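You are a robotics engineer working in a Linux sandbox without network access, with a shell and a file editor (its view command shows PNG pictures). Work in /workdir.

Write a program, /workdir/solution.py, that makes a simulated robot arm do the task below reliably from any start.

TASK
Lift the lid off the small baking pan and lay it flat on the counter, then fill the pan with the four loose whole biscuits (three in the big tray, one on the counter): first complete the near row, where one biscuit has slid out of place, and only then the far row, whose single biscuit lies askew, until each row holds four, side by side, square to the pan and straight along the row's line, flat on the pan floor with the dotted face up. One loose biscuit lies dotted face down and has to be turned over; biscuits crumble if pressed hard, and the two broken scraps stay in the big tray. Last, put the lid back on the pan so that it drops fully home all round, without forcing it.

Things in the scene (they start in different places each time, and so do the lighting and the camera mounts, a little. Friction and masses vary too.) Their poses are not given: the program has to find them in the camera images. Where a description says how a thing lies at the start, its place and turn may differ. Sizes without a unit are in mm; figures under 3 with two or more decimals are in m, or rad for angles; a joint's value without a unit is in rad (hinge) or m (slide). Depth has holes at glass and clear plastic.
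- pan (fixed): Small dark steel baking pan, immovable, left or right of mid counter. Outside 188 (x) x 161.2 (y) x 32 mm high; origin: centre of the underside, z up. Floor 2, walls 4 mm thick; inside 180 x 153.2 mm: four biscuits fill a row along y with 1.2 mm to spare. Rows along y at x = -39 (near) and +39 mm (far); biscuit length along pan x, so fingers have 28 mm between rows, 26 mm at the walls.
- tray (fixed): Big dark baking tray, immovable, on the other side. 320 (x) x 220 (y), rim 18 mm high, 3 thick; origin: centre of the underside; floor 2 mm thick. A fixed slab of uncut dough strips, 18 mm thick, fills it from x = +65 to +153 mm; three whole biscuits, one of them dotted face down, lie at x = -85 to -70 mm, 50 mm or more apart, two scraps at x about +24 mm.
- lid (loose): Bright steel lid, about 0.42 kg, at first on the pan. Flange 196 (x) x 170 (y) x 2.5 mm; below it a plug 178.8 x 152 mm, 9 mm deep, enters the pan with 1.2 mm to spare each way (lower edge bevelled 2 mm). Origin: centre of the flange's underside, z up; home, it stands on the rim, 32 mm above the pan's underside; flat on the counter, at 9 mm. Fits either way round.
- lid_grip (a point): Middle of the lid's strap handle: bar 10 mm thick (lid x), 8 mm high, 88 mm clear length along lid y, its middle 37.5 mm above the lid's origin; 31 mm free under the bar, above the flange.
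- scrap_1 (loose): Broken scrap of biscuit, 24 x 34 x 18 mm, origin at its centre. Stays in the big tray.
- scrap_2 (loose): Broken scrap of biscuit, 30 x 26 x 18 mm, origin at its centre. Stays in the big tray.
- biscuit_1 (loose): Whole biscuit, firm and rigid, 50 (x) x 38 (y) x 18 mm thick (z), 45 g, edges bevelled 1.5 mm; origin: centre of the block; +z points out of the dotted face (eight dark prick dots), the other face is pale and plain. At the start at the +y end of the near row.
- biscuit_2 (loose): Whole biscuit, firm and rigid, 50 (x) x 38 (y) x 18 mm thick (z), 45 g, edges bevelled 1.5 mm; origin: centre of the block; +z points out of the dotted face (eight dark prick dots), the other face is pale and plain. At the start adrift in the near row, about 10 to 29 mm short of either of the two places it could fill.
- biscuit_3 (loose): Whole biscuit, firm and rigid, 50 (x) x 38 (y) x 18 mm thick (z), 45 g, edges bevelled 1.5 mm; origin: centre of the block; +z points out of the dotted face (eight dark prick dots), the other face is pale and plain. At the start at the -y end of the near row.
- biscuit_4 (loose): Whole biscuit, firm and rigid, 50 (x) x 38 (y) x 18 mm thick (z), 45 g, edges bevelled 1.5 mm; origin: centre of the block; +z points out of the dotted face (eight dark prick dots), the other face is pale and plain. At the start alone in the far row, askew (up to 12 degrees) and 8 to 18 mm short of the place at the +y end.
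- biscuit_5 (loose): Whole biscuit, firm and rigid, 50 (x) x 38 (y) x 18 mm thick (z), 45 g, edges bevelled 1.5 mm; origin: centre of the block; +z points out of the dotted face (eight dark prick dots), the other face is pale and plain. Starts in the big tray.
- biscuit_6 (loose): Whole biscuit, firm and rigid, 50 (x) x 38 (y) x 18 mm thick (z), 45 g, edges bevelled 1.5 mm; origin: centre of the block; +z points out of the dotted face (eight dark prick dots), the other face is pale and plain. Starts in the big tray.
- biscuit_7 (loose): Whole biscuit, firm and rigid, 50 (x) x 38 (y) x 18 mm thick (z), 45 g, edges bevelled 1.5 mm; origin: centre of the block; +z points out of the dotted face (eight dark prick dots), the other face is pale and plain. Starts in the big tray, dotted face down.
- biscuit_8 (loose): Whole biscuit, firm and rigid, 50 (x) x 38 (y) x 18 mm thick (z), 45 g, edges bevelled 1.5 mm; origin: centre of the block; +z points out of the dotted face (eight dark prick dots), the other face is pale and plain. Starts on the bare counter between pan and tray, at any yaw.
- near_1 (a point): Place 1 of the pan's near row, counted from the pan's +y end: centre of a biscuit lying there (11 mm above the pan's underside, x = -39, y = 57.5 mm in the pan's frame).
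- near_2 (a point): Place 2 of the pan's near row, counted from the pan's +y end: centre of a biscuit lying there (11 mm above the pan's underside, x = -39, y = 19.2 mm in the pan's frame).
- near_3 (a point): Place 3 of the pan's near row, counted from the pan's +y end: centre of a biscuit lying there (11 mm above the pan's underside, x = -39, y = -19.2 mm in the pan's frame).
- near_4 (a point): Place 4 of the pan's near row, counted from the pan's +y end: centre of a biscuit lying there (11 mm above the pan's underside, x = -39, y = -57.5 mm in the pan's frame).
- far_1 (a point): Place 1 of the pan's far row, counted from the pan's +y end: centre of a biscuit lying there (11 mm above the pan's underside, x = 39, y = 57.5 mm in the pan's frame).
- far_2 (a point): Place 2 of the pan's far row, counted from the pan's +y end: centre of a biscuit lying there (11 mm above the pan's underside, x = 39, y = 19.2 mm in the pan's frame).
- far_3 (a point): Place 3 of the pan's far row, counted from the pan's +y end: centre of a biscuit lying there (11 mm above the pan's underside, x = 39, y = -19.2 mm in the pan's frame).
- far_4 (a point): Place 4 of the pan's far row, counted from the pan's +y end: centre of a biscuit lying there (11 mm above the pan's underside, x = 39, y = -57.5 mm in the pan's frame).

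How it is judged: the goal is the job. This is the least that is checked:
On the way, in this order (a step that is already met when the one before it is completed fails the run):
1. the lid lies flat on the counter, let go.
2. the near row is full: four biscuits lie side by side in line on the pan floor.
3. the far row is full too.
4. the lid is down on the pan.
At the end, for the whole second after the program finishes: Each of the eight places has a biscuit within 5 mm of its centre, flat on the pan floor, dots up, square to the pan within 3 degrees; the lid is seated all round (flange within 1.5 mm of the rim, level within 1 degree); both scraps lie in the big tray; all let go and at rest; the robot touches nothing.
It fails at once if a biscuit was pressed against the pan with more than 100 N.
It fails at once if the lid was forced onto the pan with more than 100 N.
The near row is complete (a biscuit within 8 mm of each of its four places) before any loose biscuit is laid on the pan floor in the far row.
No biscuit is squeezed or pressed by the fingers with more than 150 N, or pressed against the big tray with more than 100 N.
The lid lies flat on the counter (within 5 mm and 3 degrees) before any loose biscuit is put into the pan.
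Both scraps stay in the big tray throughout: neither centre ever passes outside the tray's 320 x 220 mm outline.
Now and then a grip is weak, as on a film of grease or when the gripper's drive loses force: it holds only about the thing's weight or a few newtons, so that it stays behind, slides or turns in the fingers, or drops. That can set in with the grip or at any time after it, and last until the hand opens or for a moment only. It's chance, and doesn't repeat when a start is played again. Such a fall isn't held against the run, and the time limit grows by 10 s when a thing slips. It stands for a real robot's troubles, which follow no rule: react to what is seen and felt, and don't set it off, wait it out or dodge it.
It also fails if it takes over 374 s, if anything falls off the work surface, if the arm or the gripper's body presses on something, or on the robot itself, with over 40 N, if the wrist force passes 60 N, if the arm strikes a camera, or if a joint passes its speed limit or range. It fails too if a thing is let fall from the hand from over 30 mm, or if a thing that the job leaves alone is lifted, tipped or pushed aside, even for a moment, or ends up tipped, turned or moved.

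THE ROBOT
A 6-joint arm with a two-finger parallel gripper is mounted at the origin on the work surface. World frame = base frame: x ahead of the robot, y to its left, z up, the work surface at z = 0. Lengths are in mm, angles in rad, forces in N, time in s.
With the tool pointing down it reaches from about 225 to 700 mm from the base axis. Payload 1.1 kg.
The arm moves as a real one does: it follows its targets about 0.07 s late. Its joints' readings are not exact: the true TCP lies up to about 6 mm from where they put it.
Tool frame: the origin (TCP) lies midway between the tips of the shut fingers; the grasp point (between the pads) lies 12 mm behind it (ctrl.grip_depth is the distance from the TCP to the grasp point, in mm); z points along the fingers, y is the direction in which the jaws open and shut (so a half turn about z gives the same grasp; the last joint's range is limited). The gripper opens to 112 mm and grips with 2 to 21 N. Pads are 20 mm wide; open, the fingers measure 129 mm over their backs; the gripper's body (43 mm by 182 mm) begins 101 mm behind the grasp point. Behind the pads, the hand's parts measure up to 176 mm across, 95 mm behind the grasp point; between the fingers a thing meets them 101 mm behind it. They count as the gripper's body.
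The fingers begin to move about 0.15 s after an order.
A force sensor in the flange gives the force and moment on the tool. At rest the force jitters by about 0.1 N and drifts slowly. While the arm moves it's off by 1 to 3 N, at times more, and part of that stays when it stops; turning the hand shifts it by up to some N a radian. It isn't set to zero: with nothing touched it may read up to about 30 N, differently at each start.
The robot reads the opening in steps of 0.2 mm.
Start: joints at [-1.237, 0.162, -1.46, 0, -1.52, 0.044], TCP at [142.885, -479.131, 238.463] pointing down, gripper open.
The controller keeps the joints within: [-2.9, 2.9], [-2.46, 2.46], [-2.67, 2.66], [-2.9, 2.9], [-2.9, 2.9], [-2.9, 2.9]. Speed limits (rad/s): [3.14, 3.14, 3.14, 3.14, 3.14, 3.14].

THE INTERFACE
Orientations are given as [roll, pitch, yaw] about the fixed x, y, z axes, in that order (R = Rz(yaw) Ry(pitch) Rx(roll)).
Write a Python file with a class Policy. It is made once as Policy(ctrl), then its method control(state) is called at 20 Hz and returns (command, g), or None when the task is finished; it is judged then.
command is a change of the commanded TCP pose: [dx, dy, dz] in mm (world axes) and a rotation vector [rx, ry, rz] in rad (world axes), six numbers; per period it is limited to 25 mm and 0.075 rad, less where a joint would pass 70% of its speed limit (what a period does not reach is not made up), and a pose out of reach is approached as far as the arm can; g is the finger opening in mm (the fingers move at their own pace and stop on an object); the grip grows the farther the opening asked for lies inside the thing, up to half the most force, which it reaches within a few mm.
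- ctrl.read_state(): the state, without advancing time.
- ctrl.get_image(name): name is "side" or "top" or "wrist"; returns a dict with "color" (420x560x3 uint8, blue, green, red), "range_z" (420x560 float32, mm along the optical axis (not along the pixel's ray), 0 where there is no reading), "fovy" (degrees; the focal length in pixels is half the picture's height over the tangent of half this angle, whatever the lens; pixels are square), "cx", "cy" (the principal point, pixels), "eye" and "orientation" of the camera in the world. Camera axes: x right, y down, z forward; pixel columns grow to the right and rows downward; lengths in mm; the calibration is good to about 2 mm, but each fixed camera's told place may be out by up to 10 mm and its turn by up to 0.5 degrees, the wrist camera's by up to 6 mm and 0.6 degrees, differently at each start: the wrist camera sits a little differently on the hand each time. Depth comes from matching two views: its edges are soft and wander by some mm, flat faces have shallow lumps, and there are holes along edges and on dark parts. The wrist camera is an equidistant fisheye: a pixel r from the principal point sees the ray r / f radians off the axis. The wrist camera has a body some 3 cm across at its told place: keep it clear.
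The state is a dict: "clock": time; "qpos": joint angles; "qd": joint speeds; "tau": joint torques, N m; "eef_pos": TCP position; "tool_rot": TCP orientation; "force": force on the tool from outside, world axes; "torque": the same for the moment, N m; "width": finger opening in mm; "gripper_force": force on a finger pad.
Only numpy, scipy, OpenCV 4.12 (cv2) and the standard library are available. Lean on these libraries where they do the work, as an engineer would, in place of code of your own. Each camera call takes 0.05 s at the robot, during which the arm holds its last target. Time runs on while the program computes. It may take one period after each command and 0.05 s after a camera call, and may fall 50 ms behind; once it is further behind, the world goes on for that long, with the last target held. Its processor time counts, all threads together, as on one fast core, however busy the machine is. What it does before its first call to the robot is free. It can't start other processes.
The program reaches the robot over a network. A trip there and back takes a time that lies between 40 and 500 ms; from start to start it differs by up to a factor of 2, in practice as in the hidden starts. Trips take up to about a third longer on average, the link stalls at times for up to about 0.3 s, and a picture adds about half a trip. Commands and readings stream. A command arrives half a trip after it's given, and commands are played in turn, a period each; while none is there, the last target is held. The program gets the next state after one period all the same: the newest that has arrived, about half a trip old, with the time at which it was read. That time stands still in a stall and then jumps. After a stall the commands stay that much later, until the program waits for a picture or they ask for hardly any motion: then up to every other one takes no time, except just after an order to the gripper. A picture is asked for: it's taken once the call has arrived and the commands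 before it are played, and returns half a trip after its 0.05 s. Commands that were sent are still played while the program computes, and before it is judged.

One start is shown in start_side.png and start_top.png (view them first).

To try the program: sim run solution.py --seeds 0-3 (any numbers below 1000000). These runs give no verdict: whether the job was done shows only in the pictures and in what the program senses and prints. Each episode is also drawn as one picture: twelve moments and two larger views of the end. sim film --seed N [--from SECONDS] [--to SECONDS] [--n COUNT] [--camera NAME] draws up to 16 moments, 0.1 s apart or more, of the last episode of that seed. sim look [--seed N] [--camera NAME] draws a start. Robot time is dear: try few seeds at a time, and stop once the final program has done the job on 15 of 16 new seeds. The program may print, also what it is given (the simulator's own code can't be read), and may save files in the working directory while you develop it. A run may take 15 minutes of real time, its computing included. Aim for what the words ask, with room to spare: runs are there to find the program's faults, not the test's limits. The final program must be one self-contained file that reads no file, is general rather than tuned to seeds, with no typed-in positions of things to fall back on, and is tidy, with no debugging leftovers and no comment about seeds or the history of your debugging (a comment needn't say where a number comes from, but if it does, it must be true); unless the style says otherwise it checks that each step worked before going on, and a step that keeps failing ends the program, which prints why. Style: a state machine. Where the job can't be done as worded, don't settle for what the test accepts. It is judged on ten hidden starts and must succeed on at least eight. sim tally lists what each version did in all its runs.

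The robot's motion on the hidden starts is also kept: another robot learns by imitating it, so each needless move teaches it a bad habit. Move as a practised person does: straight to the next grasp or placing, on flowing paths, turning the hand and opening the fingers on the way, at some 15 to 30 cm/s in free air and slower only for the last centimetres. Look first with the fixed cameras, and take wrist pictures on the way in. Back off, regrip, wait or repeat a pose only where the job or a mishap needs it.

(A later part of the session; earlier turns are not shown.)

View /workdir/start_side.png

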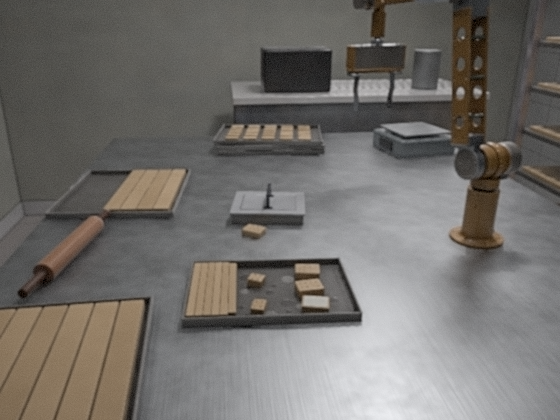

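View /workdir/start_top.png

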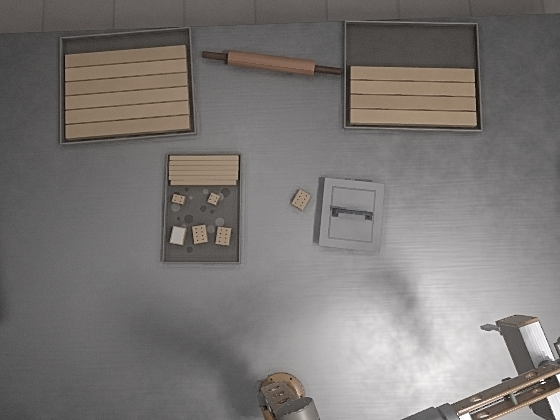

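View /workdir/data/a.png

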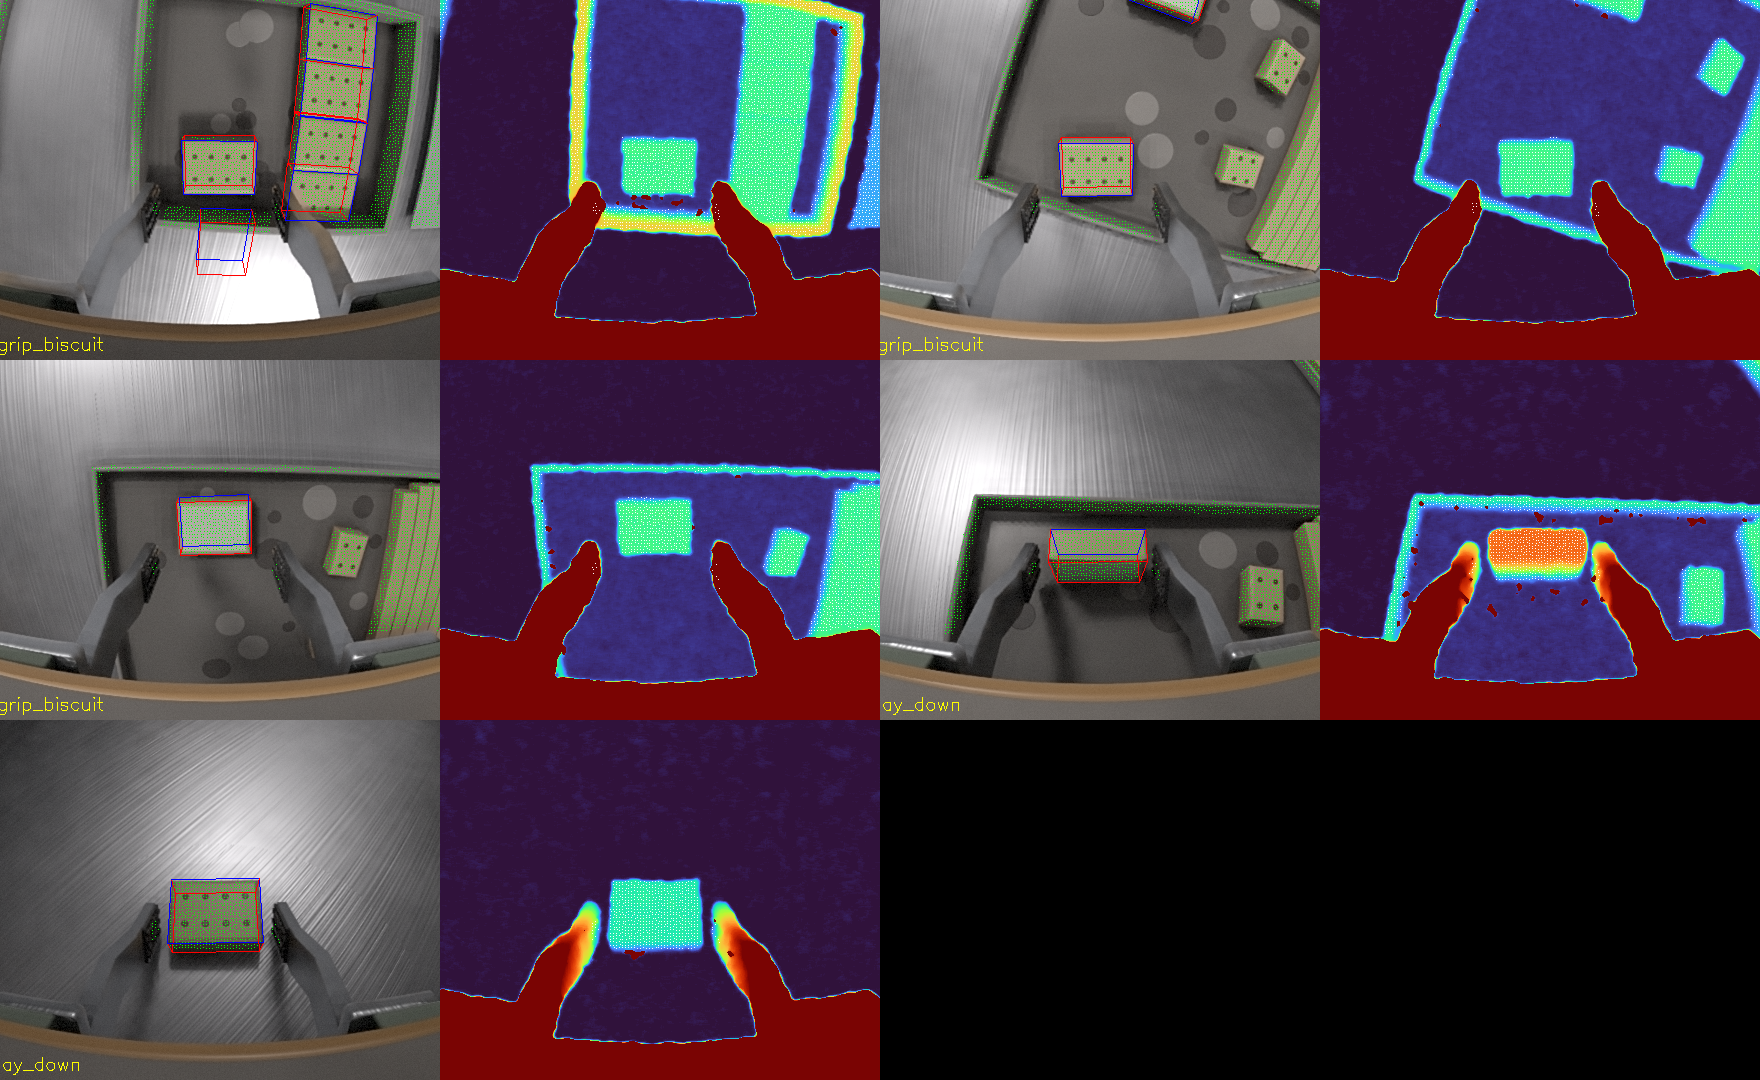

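```bash
cd /workdir; cat > dev/e2.py <<'E'
from ed import edit
edit(
('''            self.valid &= ~self.hand
''','''            self.valid &= ~self.hand
            self.by_fingers = (np.abs(x) < 18) & (np.abs(np.abs(y) - width / 2 - 10) < 17) & (z < 6)
'''),
('''        keep = self.valid & self.smooth() & ~morph(self.hand, cv2.MORPH_DILATE, 13) & (self.points[..., 2] > 7)
''','''        keep = self.raised() & self.smooth() & ~self.by_fingers & ~morph(self.hand, cv2.MORPH_DILATE, 13)
'''),
('''    def bright(self, share):''','''    def raised(self):
        """Pixels on things that stand above the counter and the floors."""
        return self.valid & (self.points[..., 2] > 7)

    def bright(self, share):'''),
("(self.tan & self.valid & (self.points[..., 2] > 7))[::2, ::2]","(self.tan & self.raised())[::2, ::2]"),
('''    return fit_plane(points[np.abs((points - a[best]) @ normals[best]) < band], (band, band))
''','''    centre, normal = fit_plane(points[np.abs((points - a[best]) @ normals[best]) < band], (band, band))
    return (centre, normal) if normal[2] > min_up else None
'''),
(("def find_dots","    dots = []"),'''def find_dots(view, faces):
    """Pixel centres of the dark prick dots within a mask of faces."""
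    bright = cv2.morphologyEx(view.red, cv2.MORPH_CLOSE, disc(13))
    darkness = (1 - view.red / (bright + 1)) * morph(morph(faces, cv2.MORPH_CLOSE, 9), cv2.MORPH_ERODE, 3)
    darkness *= view.valid
'''),
(("def find_dotted","    free = points[:, 2] > 5"),'''def find_dotted(view, faces, pixels):
    """Poses of the biscuits that show their dotted face, given the dots' pixels."""
    points = view.points[tuple(np.round(pixels[:, ::-1]).astype(int).T)].astype(float)
    surface = view.points[::2, ::2][faces[::2, ::2]].astype(float)
'''),
("around = tan[np.linalg.norm(tan - ","around = surface[np.linalg.norm(surface - "),
("on_face = tan[(np.abs(to_local(face, tan))","on_face = surface[(np.abs(to_local(face, surface))"),
("        if face_looks(view, T, deep)[1] > 0.85 and (deep != 2 or tan < 0.3):","        if face_looks(view, T, deep)[1] > 0.85 and view.facing(*plane) > 0.55 and (deep != 2 or tan < 0.3):"),
(("def find_biscuits","# ---------------------------------------------------------------- the scene"),'''def find_biscuits(view):
    """Poses of the whole biscuits in a wrist view; z points out of the dotted face."""
    raised = view.raised()
    faces = raised & (view.tan | view.bright(0.8))
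    dots = find_dots(view, faces)
    found = find_dotted(view, faces, dots)
    pale = morph(raised & ~view.tan & view.bright(0.45) & view.smooth(), cv2.MORPH_OPEN, 11)
    searches = ((morph(pale, cv2.MORPH_DILATE, 15), [(0, 1, 2)]), (view.tan, [(0, 2, 1), (1, 2, 0)]))
    for mask, shown in searches:
        for region in blobs(mask & raised, 500):
            points = view.points[region][::2].astype(float)
            for T in found:
                points = points[(np.abs(to_local(T, points)) > BISCUIT / 2 + 4).any(1)]
            T = biscuit_from_face(view, points, shown) if 200 < len(points) < 8000 else None
            if T is None or any(np.linalg.norm(T[:3, 3] - other[:3, 3]) < 16 for other in found):
                continue
            if T[2, 2] < -0.55:
                on_back = view.on_plane(dots, to_world(T, -BISCUIT[2] / 2 * UP), T[:3, 2])
                if (outside_by(T, BISCUIT[:2] / 2, on_back) < -5).sum() > 1:
                    continue                # a dotted face that glares
            found.append(T)
    return found


'''),
('''                    found.append(pose(spin([np.pi * face_down, 0, 0]), (x, y, height / 2)))''',
'''                    length = np.linalg.eigh(np.cov(points[labels.ravel() == i, :2].T))[1][:, 1]
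                    rot = euler([np.pi * face_down, 0, np.arctan2(length[1], length[0])])
                    found.append(pose(rot, (x, y, height / 2)))'''),
("if 0.78 < share < 4.2:","if 0.75 < share < 4.2:"),
("        self.top_error = np.zeros(3)\n","        self.lid_home = None\n        self.top_error = np.zeros(3)\n"),
("        self.top_error += shift\n","        self.lid_home = moved(self.pan, PAN_HEIGHT * UP)\n        self.top_error = shift\n"),
('''        self.biscuits = [b for b in self.biscuits if not stale(b)] + [Biscuit(T) for T in poses]
''','''        self.register(poses)
        poses = [T for T in poses if not self.inside_lid(T[:3, 3])]
        self.biscuits = [b for b in self.biscuits if not stale(b)] + [Biscuit(T) for T in poses]

    def register(self, poses):
        """Shift the pan onto the placed biscuits in a view: the arm's readings err a little each time."""
        places = to_world(self.lid_home, np.array(list(itertools.product(ROWS_X, PLACES_Y, [0]))))[:, :2]
        errors = [error for T in poses for error in T[:2, 3] - places if np.linalg.norm(error) < 3.5 and T[2, 3] < 13]
        if len(errors) >= 2:
            shift = np.r_[self.lid_home[:2, 3] + np.median(errors, 0) - self.pan[:2, 3], 0]
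            self.pan = moved(self.pan, shift)
            for biscuit in filter(self.in_pan, self.biscuits):
                biscuit.T = moved(biscuit.T, shift)

    def inside_lid(self, point):
        return outside_by(self.lid, LID_HALF, point) < 0 and to_local(self.lid, point)[2] < LID_FLANGE
'''),
("snug + side * 0.6","snug + side * 1.0"),
('''        if not self.pan_known:
            scene.anchor(scene.lid)
        if self.pan_full and self.lid_home():''','''        if scene.lid_home is None:
            scene.anchor(scene.lid)
        if self.pan_full and scene.lid_is_home():'''),
('''        if not self.pan_known:
            if (yield from self.look_for_lid()):
                scene.anchor(scene.lid)
            self.pan_known = True
''',''),
("self.pan_known = self.pan_full = False","self.pan_full = False"),
(("    def lid_home(self):","    def lid_lost"),'''    def legs_over(self, goal):
        """Legs that lift the lid clear of the pan's rim and bring it level over a goal."""
        lid = self.tool @ self.held
        sag = np.abs(lid[2, :2]) @ LID_HALF
        high = PAN_HEIGHT + LID_PLUG + 15
        return [(moved(self.tool, max(high + sag - lid[2, 3], 0) * UP), NEAR, 0),
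                (self.tool_placing(moved(goal, (high - goal[2, 3]) * UP)), FAST, 3)]

'''),
("self.lid_seen and not self.pan_full and self.lid_parked()","self.lid_seen and not self.pan_full and self.scene.lid_is_parked()"),
(("        self.scene.lid = self.scene.pan\n","        if self.grip_lost():"),'''        self.scene.lid = self.scene.lid_home
        goal = self.scene.lid_spot()
        yield from self.touch_down(*self.legs_over(goal), (self.tool_placing(moved(goal, 8 * UP)), NEAR, 5),
                                   (self.tool_placing(moved(goal, -0.5 * UP)), SLOW, 3))
'''),
("or not self.lid_parked():","or not self.scene.lid_is_parked():"),
("or not self.lid_home():","or not self.scene.lid_is_home():"),
('''    def nearest(self''','''    def lid_is_home(self):
        lid = np.linalg.inv(self.lid_home) @ self.lid
        return np.hypot(*lid[:2, 3]) < 4 and abs(lid[2, 3]) < 1.2 and tilt_of(lid) < np.radians(0.9)

    def lid_is_parked(self):
        clear = outside_by(self.pan, PAN_HALF, self.lid[:3, 3]) > LID_HALF[1]
        return clear and abs(self.lid[2, 3] - LID_PLUG) < 2 and tilt_of(self.lid) < np.radians(1.5)

    def nearest(self'''),
('''        home = moved(self.scene.pan, PAN_HEIGHT * UP)
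        if not (yield from self.carry_lid(home, LID_PLUG + 15)):
            return self.lid_lost
''','''        nudges = ((0, 0, 0), (0, 0, 0), (0, 2, 0), (0, -2, 0), (2, 0, 0), (-2, 0, 0))
        home = self.scene.lid_home @ pose(None, nudges[self.tries.get("the lid caught on the rim", 0)])
        if (yield from self.move(*self.legs_over(home))):
            yield from self.look_for_lid()
        if self.grip_lost():
            return self.lid_lost
'''),
('''            lie = biscuit.T if biscuit.exact and abs(biscuit.T[2, 0]) < 0.7 else pose(scene.pan[:3, :3], biscuit.centre)
            height, back = (biscuit.centre[2] + 48, 5) if biscuit.exact else (75, 25)
            yield from self.move(*self.route(self.tool_above(lie, height, back)))
''','''            lie = biscuit.T if abs(biscuit.T[2, 0]) < 0.7 else biscuit.T[:, [1, 2, 0, 3]]
            yield from self.move(*self.route(self.tool_above(lie, biscuit.centre[2] + 48, back=5)))
'''),
)
E
python3 dev/e2.py && python3 dev/t1.py | head -12 && cat > dev/t4.py <<'E'
from show import *
import time
for n in sys.argv[1:]:
    log,W,lens=load(n)
    for i in W:
        t=time.time();B=find_biscuits(view(i,lens));print(n,'%.1f'%i['t'],i['step'],len(B),[(np.round(to_local(i['pan'],T[:3,3])),round(np.degrees(tilt_of(T)))) for T in B if tilt_of(T)>.05],'%.3f'%(time.time()-t))
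E
python3 dev/t4.py 65; dev/go.sh 1-3 1 | cut -c1-330
```

```text
[ 0.54 -3.87  4.42] [0.26 0.32 0.14] [ 566.49 -307.72] -4.0 4 [ 337.19 -289.78] 0.08 0.04 0.01
[-0.13 -2.27  2.53] [0.23 0.36 0.38] [530.37 263.1 ] -12.0 4 [304.79 259.28] 0.07 0.04 0.01
[ 4.87 -2.33 -0.9 ] [ 0.12  0.01 -0.14] [ 478.7  -248.71] -16.0 4 [ 419.83 -450.29] 0.06 0.04 0.01
[0.17 0.16 1.03] [0.39 0.1  0.48] [576.71 280.42] 11.0 4 [360.67 238.88] 0.05 0.04 0.01
[1.8  0.43 1.38] [ 0.19  0.05 -0.34] [ 498.8  -216.02] -5.0 4 [ 438.58 -431.37] 0.06 0.03 0.01
[-3.43 -3.47 -2.29] [ 0.06  0.19 -0.09] [515.85 303.09] -15.0 4 [294.08 364.09] 0.05 0.03 0.01
[2.83 1.73 0.98] [0.24 0.38 0.03] [484.96 154.47] -4.0 4 [498.5  364.03] 0.05 0.04 0.01
[-0.98 -2.16 -4.38] [0.22 0.3  0.  ] [ 555.74 -165.02] -12.0 4 [ 491.31 -365.89] 0.05 0.04 0.01
[ 3.4  -4.18  1.98] [0.21 0.49 0.55] [ 526.27 -317.22] 8.0 4 [ 298.77 -351.03] 0.06 0.03 0.01
[True, True, True, True, True, True, True, True, True, True, True, True]
0.97 0.008 0.023 [(([458.54, 104.84,  10.96]), (14.2), (0.2)), (([474.66, 176.01,  10.95]), (1.8), (0.2))]
0.95 0.007 0.021 [(([458.32, 104.75,  10.96]), (14.1), (0.1)), (([474.4 , 175.93,  10.96]), (1.8), (0.1)), (([475.88, 240.87,  10.98]), (-5.6), (179.6))]
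65 3.2 grip_lid 0 [] 0.024
65 5.0 grip_lid 0 [] 0.023
65 7.3 park_lid 3 [] 0.033
65 8.8 park_lid 3 [] 0.028
65 10.8 inspect_pan 4 [] 0.031
65 13.7 check_place 2 [] 0.026
65 16.1 grip_biscuit 2 [] 0.022
65 20.5 insert 4 [] 0.038
65 22.9 check_place 5 [] 0.041
65 24.4 grip_biscuit 5 [] 0.042
65 35.1 lay_down 4 [] 0.033
65 39.7 insert 3 [] 0.035
65 41.9 check_place 2 [] 0.028
65 44.6 grip_biscuit 3 [(array([ 28., 553.,  11.]), 180)] 0.029
65 49.2 insert 6 [] 0.045
65 51.6 check_place 6 [] 0.043
65 54.7 grip_biscuit 2 [(array([ 29., 553.,  11.]), 180)] 0.029
65 60.6 lay_down 1 [] 0.023
65 65.8 insert 6 [] 0.048
65 68.1 check_place 4 [] 0.040
65 71.3 grip_biscuit 1 [(array([ 27., 554.,  11.]), 180)] 0.026
65 77.1 lay_down 1 [(array([ 28., 554.,  21.]), 88)] 0.028
65 84.0 lay_down 1 [] 0.021
65 90.1 insert 6 [] 0.051
65 92.7 check_place 7 [] 0.047
65 95.0 grip_lid 5 [] 0.040
65 98.8 close_pan 0 [] 0.022
65 101.0 close_pan 0 [] 0.021
seed 1: ran (98.05 s, 0.33 s of it while the program computed)
  peaks (forces smoothed over 0.04 s; joint_speed as a share of its limit): {'wrist_N': 17.73, 'joint_speed': 0.7}
  printed:
    0.0 survey None
    0.0 grip_lid None
        lid True [ 5.2  -0.55 32.51] yaw 0.82 tilt 0.07 cz -0.86
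    5.9 park_lid None
        lid True [  1.99 210.03   9.4 ] yaw 0.07 tilt 0.08 cz -0.56
    9.9 inspect_pan None
        cz -0.77 (~-48 -580) (~-54 -522) (~-54 -445) (-39.0 -57.8 11.1 y-0.1 t0.6) (-38.9 5.5 11.2 y-0.3 t0.1) (-39.0 57.8 11.1 y-0.0 t0.2) (~77 -228) (37.9 47.0 11.1 y-0.4 t0.1) 
    11.6 plan 
    11.6 grip_biscuit (0, 1)
    13.2 slide (0, 1)
    13.9 check_place (0, 1)
        cz -0.45 (~-49 -581) (~-54 -522) (~-55 -446) (-39.0 -58.0 11.1 y-0.1 t0.2) (-39.5 19.3 11.1 y0.1 t0.1) (-39.0 57.5 11.1 y0.1 t0.1) (~76 -228) (37.9 47.0 11.1 y-0.4 t0.1)* 
    14.6 plan 
    14.6 grip_biscuit (0, 2)
        cz -0.67 (~-49 -581) (~-54 -522) (~-55 -446) (-39.0 -58.0 11.1 y-0.1 t0.2)* (-39.5 19.3 11.1 y0.1 t0.1)* (-39.0 57.5 11.1 y0.1 t0.1)* (80.2 -227.4 9.2 y-76.3 t0.1) (37.9 47.0 11.1 y-0.4 t0.1)* 
    18.7 insert (0, 2)
        cz -0.61 (~-49 -580) (~-54 -521) (~-55 -445) (-39.0 -58.0 11.1 y-0.1 t0.2)* (-39.2 19.2 11.1 y0.1 t0.1) (-38.8 57.5 11.1 y0.1 t0.1) (38.1 46.6 11.1 y-0.3 t0.1) HELD [-0.21  0.   -5.07] tilt 0.1 yaw 0.1
    22.6 check_place (0, 2)
        cz -0.47 (~-49 -579) (~-54 -521) (~-55 -445) (-38.9 -58.0 11.1 y-0.1 t0.2) (-39.1 -19.3 11.1 y-0.1 t0.1) (-39.3 19.4 11.2 y0.1 t0.1) (-38.9 57.6 11.1 y0.1 t0.1) (38.0 46.7 11.1 y-0.4 t0.1) 
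    23.2 plan 
    23.2 grip_biscuit (1, 0)
        cz -0.69 (~-48 -579) (~-53 -521) (~-54 -445) (-38.9 -58.0 11.1 y-0.1 t0.2)* (-39.1 -19.3 11.1 y-0.1 t0.1)* (-39.2 19.2 11.3 y0.8 t1.1) (-38.8 57.5 11.2 y0.2 t0.2) (38.1 46.6 11.2 y-0.4 t0.2) 
    26.2 slide (1, 0)
    26.8 check_place (1, 0)
        cz -0.47 (~-48 -579) (~-53 -521) (~-54 -444) (-38.9 -58.0 11.1 y-0.1 t0.2)* (-39.1 -19.3 11.1 y-0.1 t0.1)* (-39.2 19.2 11.3 y0.8 t1.1)* (-38.9 57.5 11.2 y0.0 t0.2) (38.9 57.5 11.1 y0.2 t0.4) 
    27.6 plan 
    27.6 grip_biscuit (1, 3)
        cz -0.65 (~-48 -579) (-49.5 -524.1 11.2 y8.9 t0.3) (-49.9 -447.5 11.1 y9.9 t0.1) (-38.9 -58.0 11.1 y-0.1 t0.2)* (-39.1 -19.3 11.1 y-0.1 t0.1)* (-39.2 19.2 11.3 y0.8 t1.1)* (-38.9 57.5 11.2 y0.0 t0.2)* (38.9 57.5 11.1 y0.2 t0.4)* 
    32.0 insert (1, 3)
        cz -0.63 (~-49 -580) (-50.0 -524.7 11.2 y8.9 t0.3)* (-38.8 -58.0 11.1 y-0.2 t0.3) (-39.0 -19.3 11.2 y0.1 t0.2) (-39.3 19.3 11.1 y0.1 t0.1) (-38.7 57.5 11.2 y0.0 t0.3) (38.9 57.5 11.1 y0.1 t0.1) HELD [-0.74  0.02 -5.28] tilt 0.6 yaw -0.1
    36.1 check_place (1, 3)
        cz -0.46 (~-49 -580) (-50.2 -524.8 11.2 y8.9 t0.3)* (-38.9 -58.1 11.1 y-0.1 t0.1) (-39.1 -19.3 11.1 y0.0 t0.2) (-39.3 19.3 11.1 y0.0 t0.1) (-38.8 57.5 11.0 y0.4 t0.2) (39.3 -57.5 11.1 y0.1 t0.1) (38.8 57.5 11.1 y0.1 t0.3) 
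    36.8 plan 
    36.8 grip_biscuit (1, 1)
        cz -0.65 (-43.7 -584.5 11.1 y13.4 t179.9) (-49.9 -524.5 11.1 y8.8 t0.2) (-38.9 -58.1 11.1 y-0.1 t0.1)* (-39.1 -19.3 11.1 y0.0 t0.2)* (-39.3 19.3 11.1 y0.0 t0.1)* (-38.8 57.5 11.0 y0.4 t0.2)* (39.3 -57.5 11.1 y0.1 t0.1)* (38.8 57.5 11.1 y0.1 t0.3)* 
    41.4 insert (1, 1)
        cz -0.64 (-43.1 -584.1 11.1 y13.4 t179.9)* (-38.9 -58.1 11.1 y-0.1 t0.1)* (-39.1 -19.3 11.1 y0.0 t0.2)* (-39.3 19.3 11.1 y0.1 t0.2) (-38.9 57.4 11.1 y0.1 t0.4) (39.4 -57.5 11.1 y0.3 t0.4) (38.9 57.5 11.2 y0.1 t0.1) HELD [-0.05  0.02 -5.35] tilt 0.6 yaw -0.3
    46.3 check_place (1, 1)
        cz -0.48 (-42.9 -584.1 11.1 y13.4 t179.9)* (-38.9 -58.1 11.1 y-0.1 t0.1)* (-39.1 -19.3 11.1 y0.0 t0.2)* (-39.1 19.3 11.2 y0.3 t0.1) (-38.6 57.5 11.1 y0.1 t0.1) (39.4 -57.5 11.1 y0.3 t0.4)* (38.3 19.2 11.1 y0.2 t0.1) (39.1 57.4 11.1 y0.2 t0.0) 
    47.0 plan 
    47.0 grip_biscuit (1, 2)
        cz -0.68 (-42.9 -584.1 11.1 y12.9 t179.9) (-38.9 -58.1 11.1 y-0.1 t0.1)* (-39.1 -19.3 11.1 y0.0 t0.2)* (-39.1 19.3 11.2 y0.3 t0.1)* (-38.6 57.5 11.1 y0.1 t0.1)* (39.4 -57.5 11.1 y0.3 t0.4)* (38.3 19.2 11.1 y0.2 t0.1)* (39.1 57.4 11.1 y0.2 t0.0)* 
    52.7 lay_down (1, 2)
        cz 0.00 (-44.6 -586.6 21.1 y16.6 t89.0) (-38.9 -58.1 11.1 y-0.1 t0.1)* (-39.1 -19.3 11.1 y0.0 t0.2)* (-39.1 19.3 11.2 y0.3 t0.1)* (-38.6 57.5 11.1 y0.1 t0.1)* (39.4 -57.5 11.1 y0.3 t0.4)* (38.3 19.2 11.1 y0.2 t0.1)* (39.1 57.4 11.1 y0.2 t0.0)* 
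    57.0 grip_biscuit (1, 2)
    59.8 lay_down (1, 2)
        cz -0.01 (-45.8 -589.4 11.1 y17.3 t0.2) (-38.9 -58.1 11.1 y-0.1 t0.1)* (-39.1 -19.3 11.1 y0.0 t0.2)* (-39.1 19.3 11.2 y0.3 t0.1)* (-38.6 57.5 11.1 y0.1 t0.1)* (39.4 -57.5 11.1 y0.3 t0.4)* (38.3 19.2 11.1 y0.2 t0.1)* (39.1 57.4 11.1 y0.2 t0.0)* 
    64.1 grip_biscuit (1, 2)
    66.0 insert (1, 2)
        cz -0.63 (-38.9 -58.1 11.1 y-0.1 t0.1)* (-38.9 -19.3 11.1 y0.1 t0.1) (-39.2 19.3 11.1 y0.2 t0.1) (-38.8 57.4 11.1 y0.3 t0.2) (39.4 -57.5 11.1 y0.3 t0.4)* (38.2 19.2 11.2 y0.3 t0.2) (39.0 57.5 11.1 y0.2 t0.2) HELD [-1.73 -0.   -5.84] tilt 0.8 yaw 0.1
    70.9 check_place (1, 2)
        cz -0.47 (-38.9 -58.1 11.1 y-0.1 t0.1)* (-38.9 -19.2 11.2 y0.2 t0.2) (-39.2 19.3 11.1 y0.2 t0.1) (-38.7 57.5 11.1 y0.1 t0.1) (39.3 -57.8 11.1 y-0.2 t0.1) (38.1 -19.7 11.1 y-0.3 t0.2) (38.2 19.3 11.1 y0.0 t0.1) (39.0 57.6 11.1 y0.1 t0.1) 
    71.7 plan 
    71.7 grip_lid (1, 2)
        lid True [  2.79 209.88   9.31] yaw 0.21 tilt 0.01 cz -0.78
    74.6 s: the fingers missed the lid's handle
    75.4 grip_lid (1, 2)
        lid True [  2.78 209.99   9.4 ] yaw 0.12 tilt 0.10 cz -0.79
    78.9 s: the fingers missed the lid's handle
    79.8 grip_lid (1, 2)
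        lid True [  2.8  209.91   9.39] yaw 0.17 tilt 0.09 cz -0.79
    83.3 s: the fingers missed the lid's handle
    84.2 grip_lid (1, 2)
        lid True [  2.79 209.85   9.43] yaw 0.17 tilt 0.14 cz -0.79
    87.7 s: the fingers missed the lid's handle
    88.6 grip_lid (1, 2)
        lid True [  2.79 209.96   9.37] yaw 0.08 tilt 0.10 cz -0.78
    92.1 s: the fingers missed the lid's handle
    93.0 grip_lid (1, 2)
        lid True [  2.81 209.84   9.41] yaw 0.16 tilt 0.14 cz -0.79
    96.5 s: the fingers missed the lid's handle
    GAVE UP grip_lid the fingers missed the lid's handle (6 times)
    /workdir/data/run_18.pkl
seed 2: ran (97.4 s, 0.12 s of it while the program computed)
  peaks (forces smoothed over 0.04 s; joint_speed as a share of its limit): {'wrist_N': 19.14, 'joint_speed': 0.58}
  printed:
    0.0 survey None
    0.0 grip_lid None
        lid True [-1.1   7.52 32.32] yaw 1.00 tilt 0.08 cz 0.51
    4.6 park_lid None
        lid True [   1.06 -210.05    9.36] yaw -0.14 tilt 0.09 cz 0.46
    8.1 inspect_pan None
        cz 0.51 (-38.9 -57.5 11.0 y-0.0 t0.2) (-39.4 3.1 11.0 y0.7 t0.3) (-39.1 57.5 11.0 y-0.1 t0.1) (~-97 221) (~-240 494) (~-253 550) (~-265 617) (36.5 42.9 11.0 y8.9 t0.7) 
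    10.2 plan 
    10.2 grip_biscuit (0, 1)
    11.8 slide (0, 1)
    12.5 check_place (0, 1)
        cz 0.50 (-38.7 -57.8 11.0 y-0.1 t0.1) (-39.2 19.2 11.0 y-0.1 t0.1) (-39.0 57.5 11.0 y0.1 t0.0) (~-98 221) (~-240 494) (~-253 550) (~-265 618) (36.8 42.7 11.1 y9.1 t0.5) 
    13.3 plan 
    13.3 grip_biscuit (0, 2)
        cz 0.52 (-38.7 -57.8 11.0 y-0.1 t0.1)* (-39.2 19.2 11.0 y-0.1 t0.1)* (-39.0 57.5 11.0 y0.1 t0.0)* (-100.1 220.0 9.0 y14.1 t0.2) (~-240 494) (~-253 550) (~-265 618) (36.8 42.7 11.1 y9.1 t0.5)* 
    16.7 insert (0, 2)
        cz 0.50 (-38.9 -57.6 11.1 y-0.1 t0.1) (-39.2 19.2 11.0 y-0.1 t0.1)* (-39.1 57.6 11.0 y-0.6 t0.2) (~-240 495) (~-253 550) (~-266 618) (36.8 42.7 11.1 y9.1 t0.5)* HELD [-0.94  0.07 -2.59] tilt 0.4 yaw 0.0
    20.6 check_place (0, 2)
        cz 0.48 (-38.9 -57.7 11.1 y-0.1 t0.2) (-39.0 -19.2 11.0 y-0.0 t0.0) (-39.3 19.3 11.0 y-0.2 t0.2) (-39.1 57.6 11.0 y-0.6 t0.2)* (~-240 494) (~-253 550) (~-266 618) (36.8 42.7 11.1 y9.1 t0.5)* 
    21.3 plan 
    21.3 grip_biscuit (1, 0)
        cz 0.49 (-38.7 -57.6 11.1 y0.1 t0.2) (-38.9 -19.2 11.1 y0.0 t0.1) (-39.3 19.3 11.1 y-0.1 t0.1) (-39.1 57.5 11.0 y0.0 t0.2) (~-239 494) (~-252 549) (~-265 617) (36.7 42.8 11.0 y9.0 t0.3) 
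    24.2 slide (1, 0)
    24.9 check_place (1, 0)
        cz 0.46 (-38.6 -57.7 11.1 y0.1 t0.2) (-38.8 -19.2 11.0 y-0.0 t0.2) (-39.2 19.4 11.0 y-0.1 t0.2) (-39.0 57.5 11.0 y0.0 t0.1) (~-239 494) (~-252 549) (~-265 617) (38.1 57.5 11.0 y-0.1 t0.1) 
    25.7 plan 
    25.7 grip_biscuit (1, 3)
        cz 0.52 (-38.6 -57.7 11.1 y0.1 t0.2)* (-38.8 -19.2 11.0 y-0.0 t0.2)* (-39.2 19.4 11.0 y-0.1 t0.2)* (-39.0 57.5 11.0 y0.0 t0.1)* (-245.6 489.2 11.0 y19.3 t179.9) (-260.1 547.0 11.0 y9.3 t0.4) (-271.6 614.6 11.0 y-1.6 t0.1) (38.1 57.5 11.0 y-0.1 t0.1)* 
    30.4 insert (1, 3)
        cz 0.49 (-39.0 -57.5 11.0 y0.0 t0.2) (-39.0 -19.2 11.1 y-0.1 t0.4) (-39.2 19.4 11.0 y-0.1 t0.2)* (-39.0 57.5 11.0 y0.0 t0.1)* (-247.0 489.3 11.0 y19.3 t179.9)* (-273.0 614.7 11.0 y-1.6 t0.1)* (38.1 57.5 11.0 y-0.1 t0.1)* HELD [ 0.12  0.01 -4.95] tilt 0.5 yaw -0.1
    35.7 check_place (1, 3)
        cz 0.46 (-38.8 -57.5 11.1 y-0.2 t0.3) (-39.0 -19.2 11.1 y-0.1 t0.4)* (-39.2 19.4 11.0 y-0.1 t0.2)* (-39.0 57.5 11.0 y0.0 t0.1)* (-246.8 489.5 11.0 y19.3 t179.9)* (-272.8 614.8 11.0 y-1.6 t0.1)* (38.8 -57.5 11.1 y0.4 t0.2) (38.1 57.5 11.0 y-0.1 t0.1)* 
    36.5 plan 
    36.5 grip_biscuit (1, 1)
        cz 0.49 (-38.8 -57.5 11.1 y-0.2 t0.3)* (-39.0 -19.2 11.1 y-0.1 t0.4)* (-39.2 19.4 11.0 y-0.1 t0.2)* (-39.0 57.5 11.0 y0.0 t0.1)* (-247.9 489.8 11.0 y14.9 t179.9) (-273.1 614.6 11.0 y-1.4 t0.2) (38.8 -57.5 11.1 y0.4 t0.2)* (38.1 57.5 11.0 y-0.1 t0.1)* 
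    41.8 insert (1, 1)
        cz 0.50 (-38.7 -57.6 11.0 y0.0 t0.3) (-38.8 -19.2 11.0 y0.1 t0.1) (-39.3 19.4 11.0 y-0.1 t0.2) (-39.0 57.5 11.1 y-0.5 t0.6) (-247.1 489.5 11.0 y14.9 t179.9)* (38.8 -57.5 11.0 y0.2 t0.2) (38.1 57.5 11.0 y-0.1 t0.1)* HELD [-0.05  0.02 -5.2 ] tilt 0.5 yaw -0.1
    47.1 check_place (1, 1)
        cz 0.49 (-38.6 -57.6 11.0 y-0.1 t0.1) (-38.7 -19.2 11.0 y0.1 t0.2) (-39.1 19.4 11.0 y-0.2 t0.1) (-39.0 57.5 11.1 y-0.5 t0.6)* (-246.9 489.5 11.0 y14.9 t179.9)* (38.9 -57.6 11.0 y0.3 t0.2) (39.1 19.3 11.0 y-0.1 t0.1) (38.3 57.5 11.0 y-0.4 t0.2) 
    47.8 plan 
    47.8 grip_biscuit (1, 2)
        cz 0.51 (-38.6 -57.6 11.0 y-0.1 t0.1)* (-38.7 -19.2 11.0 y0.1 t0.2)* (-39.1 19.4 11.0 y-0.2 t0.1)* (-39.0 57.5 11.1 y-0.5 t0.6)* (-245.9 489.3 11.0 y16.7 t179.9) (38.9 -57.6 11.0 y0.3 t0.2)* (39.1 19.3 11.0 y-0.1 t0.1)* (38.3 57.5 11.0 y-0.4 t0.2)* 
    53.3 lay_down (1, 2)
        cz -0.09 (-38.6 -57.6 11.0 y-0.1 t0.1)* (-38.7 -19.2 11.0 y0.1 t0.2)* (-39.1 19.4 11.0 y-0.2 t0.1)* (-39.0 57.5 11.1 y-0.5 t0.6)* (-246.5 490.2 20.9 y16.6 t88.6) (38.9 -57.6 11.0 y0.3 t0.2)* (39.1 19.3 11.0 y-0.1 t0.1)* (38.3 57.5 11.0 y-0.4 t0.2)* 
    56.9 grip_biscuit (1, 2)
    59.5 lay_down (1, 2)
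        cz -0.09 (-38.6 -57.6 11.0 y-0.1 t0.1)* (-38.7 -19.2 11.0 y0.1 t0.2)* (-39.1 19.4 11.0 y-0.2 t0.1)* (-39.0 57.5 11.1 y-0.5 t0.6)* (-247.3 492.4 11.0 y16.2 t0.4) (38.9 -57.6 11.0 y0.3 t0.2)* (39.1 19.3 11.0 y-0.1 t0.1)* (38.3 57.5 11.0 y-0.4 t0.2)* 
    63.8 grip_biscuit (1, 2)
    65.6 insert (1, 2)
        cz 0.50 (-38.6 -57.7 11.1 y0.0 t0.1) (-38.8 -19.2 11.0 y0.1 t0.2) (-39.0 19.3 11.1 y-0.3 t0.7) (-39.0 57.5 11.1 y-0.5 t0.6)* (39.0 -57.5 11.1 y0.3 t0.2) (39.1 19.3 11.0 y-0.1 t0.1)* (38.2 57.6 11.0 y-0.5 t0.3) HELD [-1.2   0.02 -5.88] tilt 0.5 yaw -0.2
    70.6 check_place (1, 2)
        cz 0.47 (-38.7 -57.6 11.1 y-0.0 t0.1) (-38.9 -19.1 11.0 y0.1 t0.2) (-39.0 19.3 11.1 y-0.3 t0.7)* (-39.0 57.5 11.1 y-0.5 t0.6)* (38.8 -57.5 11.1 y0.2 t0.3) (38.8 -19.1 11.0 y0.3 t0.1) (39.0 19.2 11.0 y-0.2 t0.3) (38.2 57.6 11.0 y-0.5 t0.3)* 
    71.3 plan 
    71.3 grip_lid (1, 2)
        lid True [   0.8  -210.31    9.31] yaw -0.09 tilt 0.05 cz 0.48
    74.0 s: the fingers missed the lid's handle
    74.8 grip_lid (1, 2)
        lid True [   0.79 -210.23    9.35] yaw -0.03 tilt 0.12 cz 0.49
    78.3 s: the fingers missed the lid's handle
    79.2 grip_lid (1, 2)
        lid True [   0.8  -210.28    9.35] yaw -0.09 tilt 0.12 cz 0.49
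    82.7 s: the fingers missed the lid's handle
    83.6 grip_lid (1, 2)
        lid True [   0.8  -210.24    9.36] yaw -0.07 tilt 0.12 cz 0.49
    87.1 s: the fingers missed the lid's handle
    88.0 grip_lid (1, 2)
        lid True [   0.79 -210.24    9.34] yaw -0.09 tilt 0.12 cz 0.49
    91.5 s: the fingers missed the lid's handle
    92.3 grip_lid (1, 2)
        lid True [   0.8  -210.26    9.32] yaw -0.12 tilt 0.09 cz 0.49
    95.9 s: the fingers missed the lid's handle
    GAVE UP grip_lid the fingers missed the lid's handle (6 times)
    /workdir/data/run_4.pkl
seed 3: ran (99.22 s, 0.34 s of it while the program computed)
  peaks (forces smoothed over 0.04 s; joint_speed as a share of its limit): {'wrist_N': 18.05, 'joint_speed': 0.39}
  printed:
    0.0 survey None
    0.0 grip_lid None
        lid True [-4.77  3.06 32.43] yaw 0.01 tilt 0.05 cz -0.21
    6.4 park_lid None
        lid True [-219.15  -48.02    9.33] yaw -0.09 tilt 0.07 cz 0.07
    9.9 inspect_pan None
        cz -0.16 (-38.9 -57.5 11.1 y-0.0 t0.2) (-38.8 1.6 11.1 y2.0 t0.3) (-39.1 57.5 11.1 y-0.1 t0.4) (~42 -469) (~39 -410) (~15 -334) (~9 -227) (37.7 40.1 11.1 y-4.5 t0.2) 
    11.9 plan 
    11.9 grip_biscuit (0, 1)
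    13.6 slide (0, 1)
    14.3 check_place (0, 1)
        cz 0.08 (-38.9 -57.8 11.1 y-0.1 t0.1) (-39.0 19.4 11.0 y-0.0 t0.0) (-39.0 57.5 11.0 y-0.2 t0.1) (~42 -469) (~38 -410) (~14 -335) (~8 -228) (37.8 39.4 11.0 y-3.3 t0.3) 
    15.3 plan 
    15.3 grip_biscuit (0, 2)
        cz -0.06 (-38.9 -57.8 11.1 y-0.1 t0.1)* (-39.0 19.4 11.0 y-0.0 t0.0)* (-39.0 57.5 11.0 y-0.2 t0.1)* (~42 -469) (~38 -410) (15.8 -337.1 11.0 y11.4 t0.1) (8.6 -224.8 9.0 y-14.5 t0.2) (37.8 39.4 11.0 y-3.3 t0.3)* 
    18.8 insert (0, 2)
        cz -0.02 (-39.0 -57.6 11.1 y-0.0 t0.1) (-39.0 19.4 11.0 y-0.0 t0.0)* (-39.0 57.6 11.0 y0.1 t0.4) (~41 -469) (~38 -410) (15.3 -337.1 11.0 y11.4 t0.1)* (37.8 39.4 11.0 y-3.3 t0.3)* HELD [-0.26  0.05 -5.22] tilt 0.3 yaw 0.1
    22.5 check_place (0, 2)
        cz 0.09 (-38.9 -57.8 11.1 y-0.1 t0.2) (-39.1 -19.2 11.0 y-0.1 t0.2) (-39.0 19.6 10.9 y-0.2 t0.2) (-39.0 57.6 11.0 y0.1 t0.4)* (~41 -469) (~38 -410) (15.2 -337.2 11.0 y11.4 t0.1)* (37.8 39.4 11.0 y-3.3 t0.3)* 
    23.4 plan 
    23.4 grip_biscuit (1, 0)
        cz -0.12 (-38.9 -57.9 11.1 y0.1 t0.5) (-39.0 -19.3 11.1 y-0.1 t0.0) (-39.0 19.4 11.1 y0.0 t0.2) (-39.1 57.6 11.1 y0.0 t0.3) (~42 -470) (~39 -411) (16.2 -337.7 11.0 y11.4 t0.1)* (37.8 39.9 11.1 y-4.6 t0.2) 
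    26.4 slide (1, 0)
    27.1 check_place (1, 0)
        cz 0.03 (-38.9 -57.7 11.1 y-0.0 t0.1) (-39.1 -19.2 11.0 y0.0 t0.1) (-39.1 19.5 11.0 y0.1 t0.1) (-39.1 57.6 11.0 y0.0 t0.1) (~42 -470) (~39 -411) (16.3 -337.7 11.0 y11.4 t0.1)* (39.7 57.5 11.0 y-0.0 t0.0) 
    27.9 plan 
    27.9 grip_biscuit (1, 3)
        cz -0.05 (-38.9 -57.7 11.1 y-0.0 t0.1)* (-39.1 -19.2 11.0 y0.0 t0.1)* (-39.1 19.5 11.0 y0.1 t0.1)* (-39.1 57.6 11.0 y0.0 t0.1)* (43.5 -469.9 11.0 y7.5 t0.2) (41.0 -410.3 11.1 y1.6 t180.0) (17.3 -337.3 11.1 y11.3 t0.3) (39.7 57.5 11.0 y-0.0 t0.0)* 
    32.2 insert (1, 3)
        cz -0.04 (-38.9 -57.6 11.0 y-0.0 t0.2) (-39.1 -19.1 11.0 y-0.1 t0.2) (-39.1 19.5 11.0 y0.1 t0.1)* (-39.1 57.6 11.0 y0.0 t0.1)* (42.3 -470.2 11.0 y7.5 t0.2)* (39.8 -410.5 11.1 y1.6 t180.0)* (39.7 57.5 11.0 y-0.0 t0.0)* HELD [-0.1   0.05 -5.2 ] tilt 0.4 yaw 0.1
    36.2 check_place (1, 3)
        cz 0.00 (-39.4 -57.3 11.1 y-0.3 t0.2) (-39.1 -19.1 11.0 y-0.1 t0.2)* (-39.1 19.5 11.0 y0.1 t0.1)* (-39.1 57.6 11.0 y0.0 t0.1)* (41.8 -469.9 11.0 y7.5 t0.2)* (39.2 -410.2 11.1 y1.6 t180.0)* (39.4 -57.7 11.1 y-0.1 t0.6) (39.7 57.5 11.0 y-0.0 t0.0)* 
    37.0 plan 
    37.0 grip_biscuit (1, 1)
        cz -0.06 (-39.4 -57.3 11.1 y-0.3 t0.2)* (-39.1 -19.1 11.0 y-0.1 t0.2)* (-39.1 19.5 11.0 y0.1 t0.1)* (-39.1 57.6 11.0 y0.0 t0.1)* (43.3 -469.4 11.1 y7.5 t0.3) (40.6 -410.4 11.0 y0.7 t179.6) (39.4 -57.7 11.1 y-0.1 t0.6)* (39.7 57.5 11.0 y-0.0 t0.0)* 
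    41.3 insert (1, 1)
        cz -0.06 (-38.9 -57.6 11.1 y0.0 t0.2) (-39.1 -19.1 11.1 y-0.1 t0.4) (-39.1 19.6 11.0 y0.0 t0.1) (-39.1 57.6 11.0 y0.0 t0.1)* (41.9 -410.4 11.0 y0.7 t179.6)* (39.8 -57.9 11.1 y-0.0 t0.1) (39.7 57.5 11.0 y-0.0 t0.0)* HELD [-0.61  0.04 -5.19] tilt 0.5 yaw -0.0
    46.2 check_place (1, 1)
        cz 0.07 (-39.3 -57.7 11.0 y-0.0 t0.1) (-39.4 -19.2 11.0 y0.0 t0.2) (-39.4 19.5 11.0 y-0.0 t0.1) (-39.1 57.6 11.0 y0.0 t0.1)* (41.6 -410.4 11.0 y0.7 t179.6)* (39.4 -58.0 11.1 y-0.0 t0.0) (39.5 19.4 11.0 y-0.2 t0.1) (39.3 57.5 11.0 y-0.1 t0.2) 
    47.0 plan 
    47.0 grip_biscuit (1, 2)
        cz -0.06 (-39.3 -57.7 11.0 y-0.0 t0.1)* (-39.4 -19.2 11.0 y0.0 t0.2)* (-39.4 19.5 11.0 y-0.0 t0.1)* (-39.1 57.6 11.0 y0.0 t0.1)* (41.0 -410.1 11.1 y1.7 t179.9) (39.4 -58.0 11.1 y-0.0 t0.0)* (39.5 19.4 11.0 y-0.2 t0.1)* (39.3 57.5 11.0 y-0.1 t0.2)* 
    52.1 lay_down (1, 2)
        cz -0.85 (-39.3 -57.7 11.0 y-0.0 t0.1)* (-39.4 -19.2 11.0 y0.0 t0.2)* (-39.4 19.5 11.0 y-0.0 t0.1)* (-39.1 57.6 11.0 y0.0 t0.1)* (40.7 -408.9 21.1 y0.7 t88.1) (39.4 -58.0 11.1 y-0.0 t0.0)* (39.5 19.4 11.0 y-0.2 t0.1)* (39.3 57.5 11.0 y-0.1 t0.2)* 
    55.9 grip_biscuit (1, 2)
    58.5 lay_down (1, 2)
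        cz -0.81 (-39.3 -57.7 11.0 y-0.0 t0.1)* (-39.4 -19.2 11.0 y0.0 t0.2)* (-39.4 19.5 11.0 y-0.0 t0.1)* (-39.1 57.6 11.0 y0.0 t0.1)* (42.4 -405.7 11.1 y0.3 t0.2) (39.4 -58.0 11.1 y-0.0 t0.0)* (39.5 19.4 11.0 y-0.2 t0.1)* (39.3 57.5 11.0 y-0.1 t0.2)* 
    62.9 grip_biscuit (1, 2)
    64.8 insert (1, 2)
        cz -0.06 (-38.9 -57.7 11.1 y-0.0 t0.3) (-39.1 -19.2 11.1 y0.1 t0.2) (-39.1 19.4 11.1 y-0.3 t0.5) (-39.1 57.6 11.0 y0.0 t0.1)* (39.7 -57.9 11.1 y-0.0 t0.1) (39.5 19.4 11.0 y-0.2 t0.1)* (39.7 57.6 11.0 y0.1 t0.2) HELD [-2.78  0.07 -5.73] tilt 0.4 yaw 0.2
    69.2 check_place (1, 2)
        cz 0.03 (-39.0 -57.7 11.0 y-0.1 t0.0) (-39.1 -19.2 11.0 y-0.1 t0.4) (-39.1 19.4 11.1 y-0.3 t0.5)* (-39.1 57.6 11.0 y0.0 t0.1)* (39.8 -58.1 11.1 y-0.0 t0.1) (38.9 -19.2 11.0 y-0.2 t0.1) (39.8 19.4 11.0 y-0.1 t0.2) (39.7 57.6 11.0 y0.1 t0.2)* 
    70.1 plan 
    70.1 grip_lid (1, 2)
        lid True [-219.11  -48.88    9.35] yaw -0.13 tilt 0.06 cz -0.07
    75.2 s: the fingers missed the lid's handle
    76.0 grip_lid (1, 2)
        lid True [-219.13  -48.9     9.36] yaw -0.16 tilt 0.09 cz -0.07
    79.7 s: the fingers missed the lid's handle
    80.6 grip_lid (1, 2)
        lid True [-219.13  -48.87    9.4 ] yaw -0.13 tilt 0.14 cz -0.07
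    84.2 s: the fingers missed the lid's handle
    85.0 grip_lid (1, 2)
        lid True [-219.12  -48.91    9.4 ] yaw -0.16 tilt 0.12 cz -0.06
    88.7 s: the fingers missed the lid's handle
    89.5 grip_lid (1, 2)
        lid True [-219.13  -48.87    9.42] yaw -0.08 tilt 0.15 cz -0.07
    93.1 s: the fingers missed the lid's handle
    93.9 grip_lid (1, 2)
        lid True [-219.13  -48.86    9.44] yaw -0.16 tilt 0.15 cz -0.07
    97.6 s: the fingers missed the lid's handle
    GAVE UP grip_lid the fingers missed the lid's handle (6 times)
    /workdir/data/run_58.pkl
seed 1 drawn, picture: /workdir/pics/film_14_1.png
seed 2 drawn, picture: /workdir/pics/film_14_2.png
seed 3 drawn, picture: /workdir/pics/film_14_3.png
3 run
```

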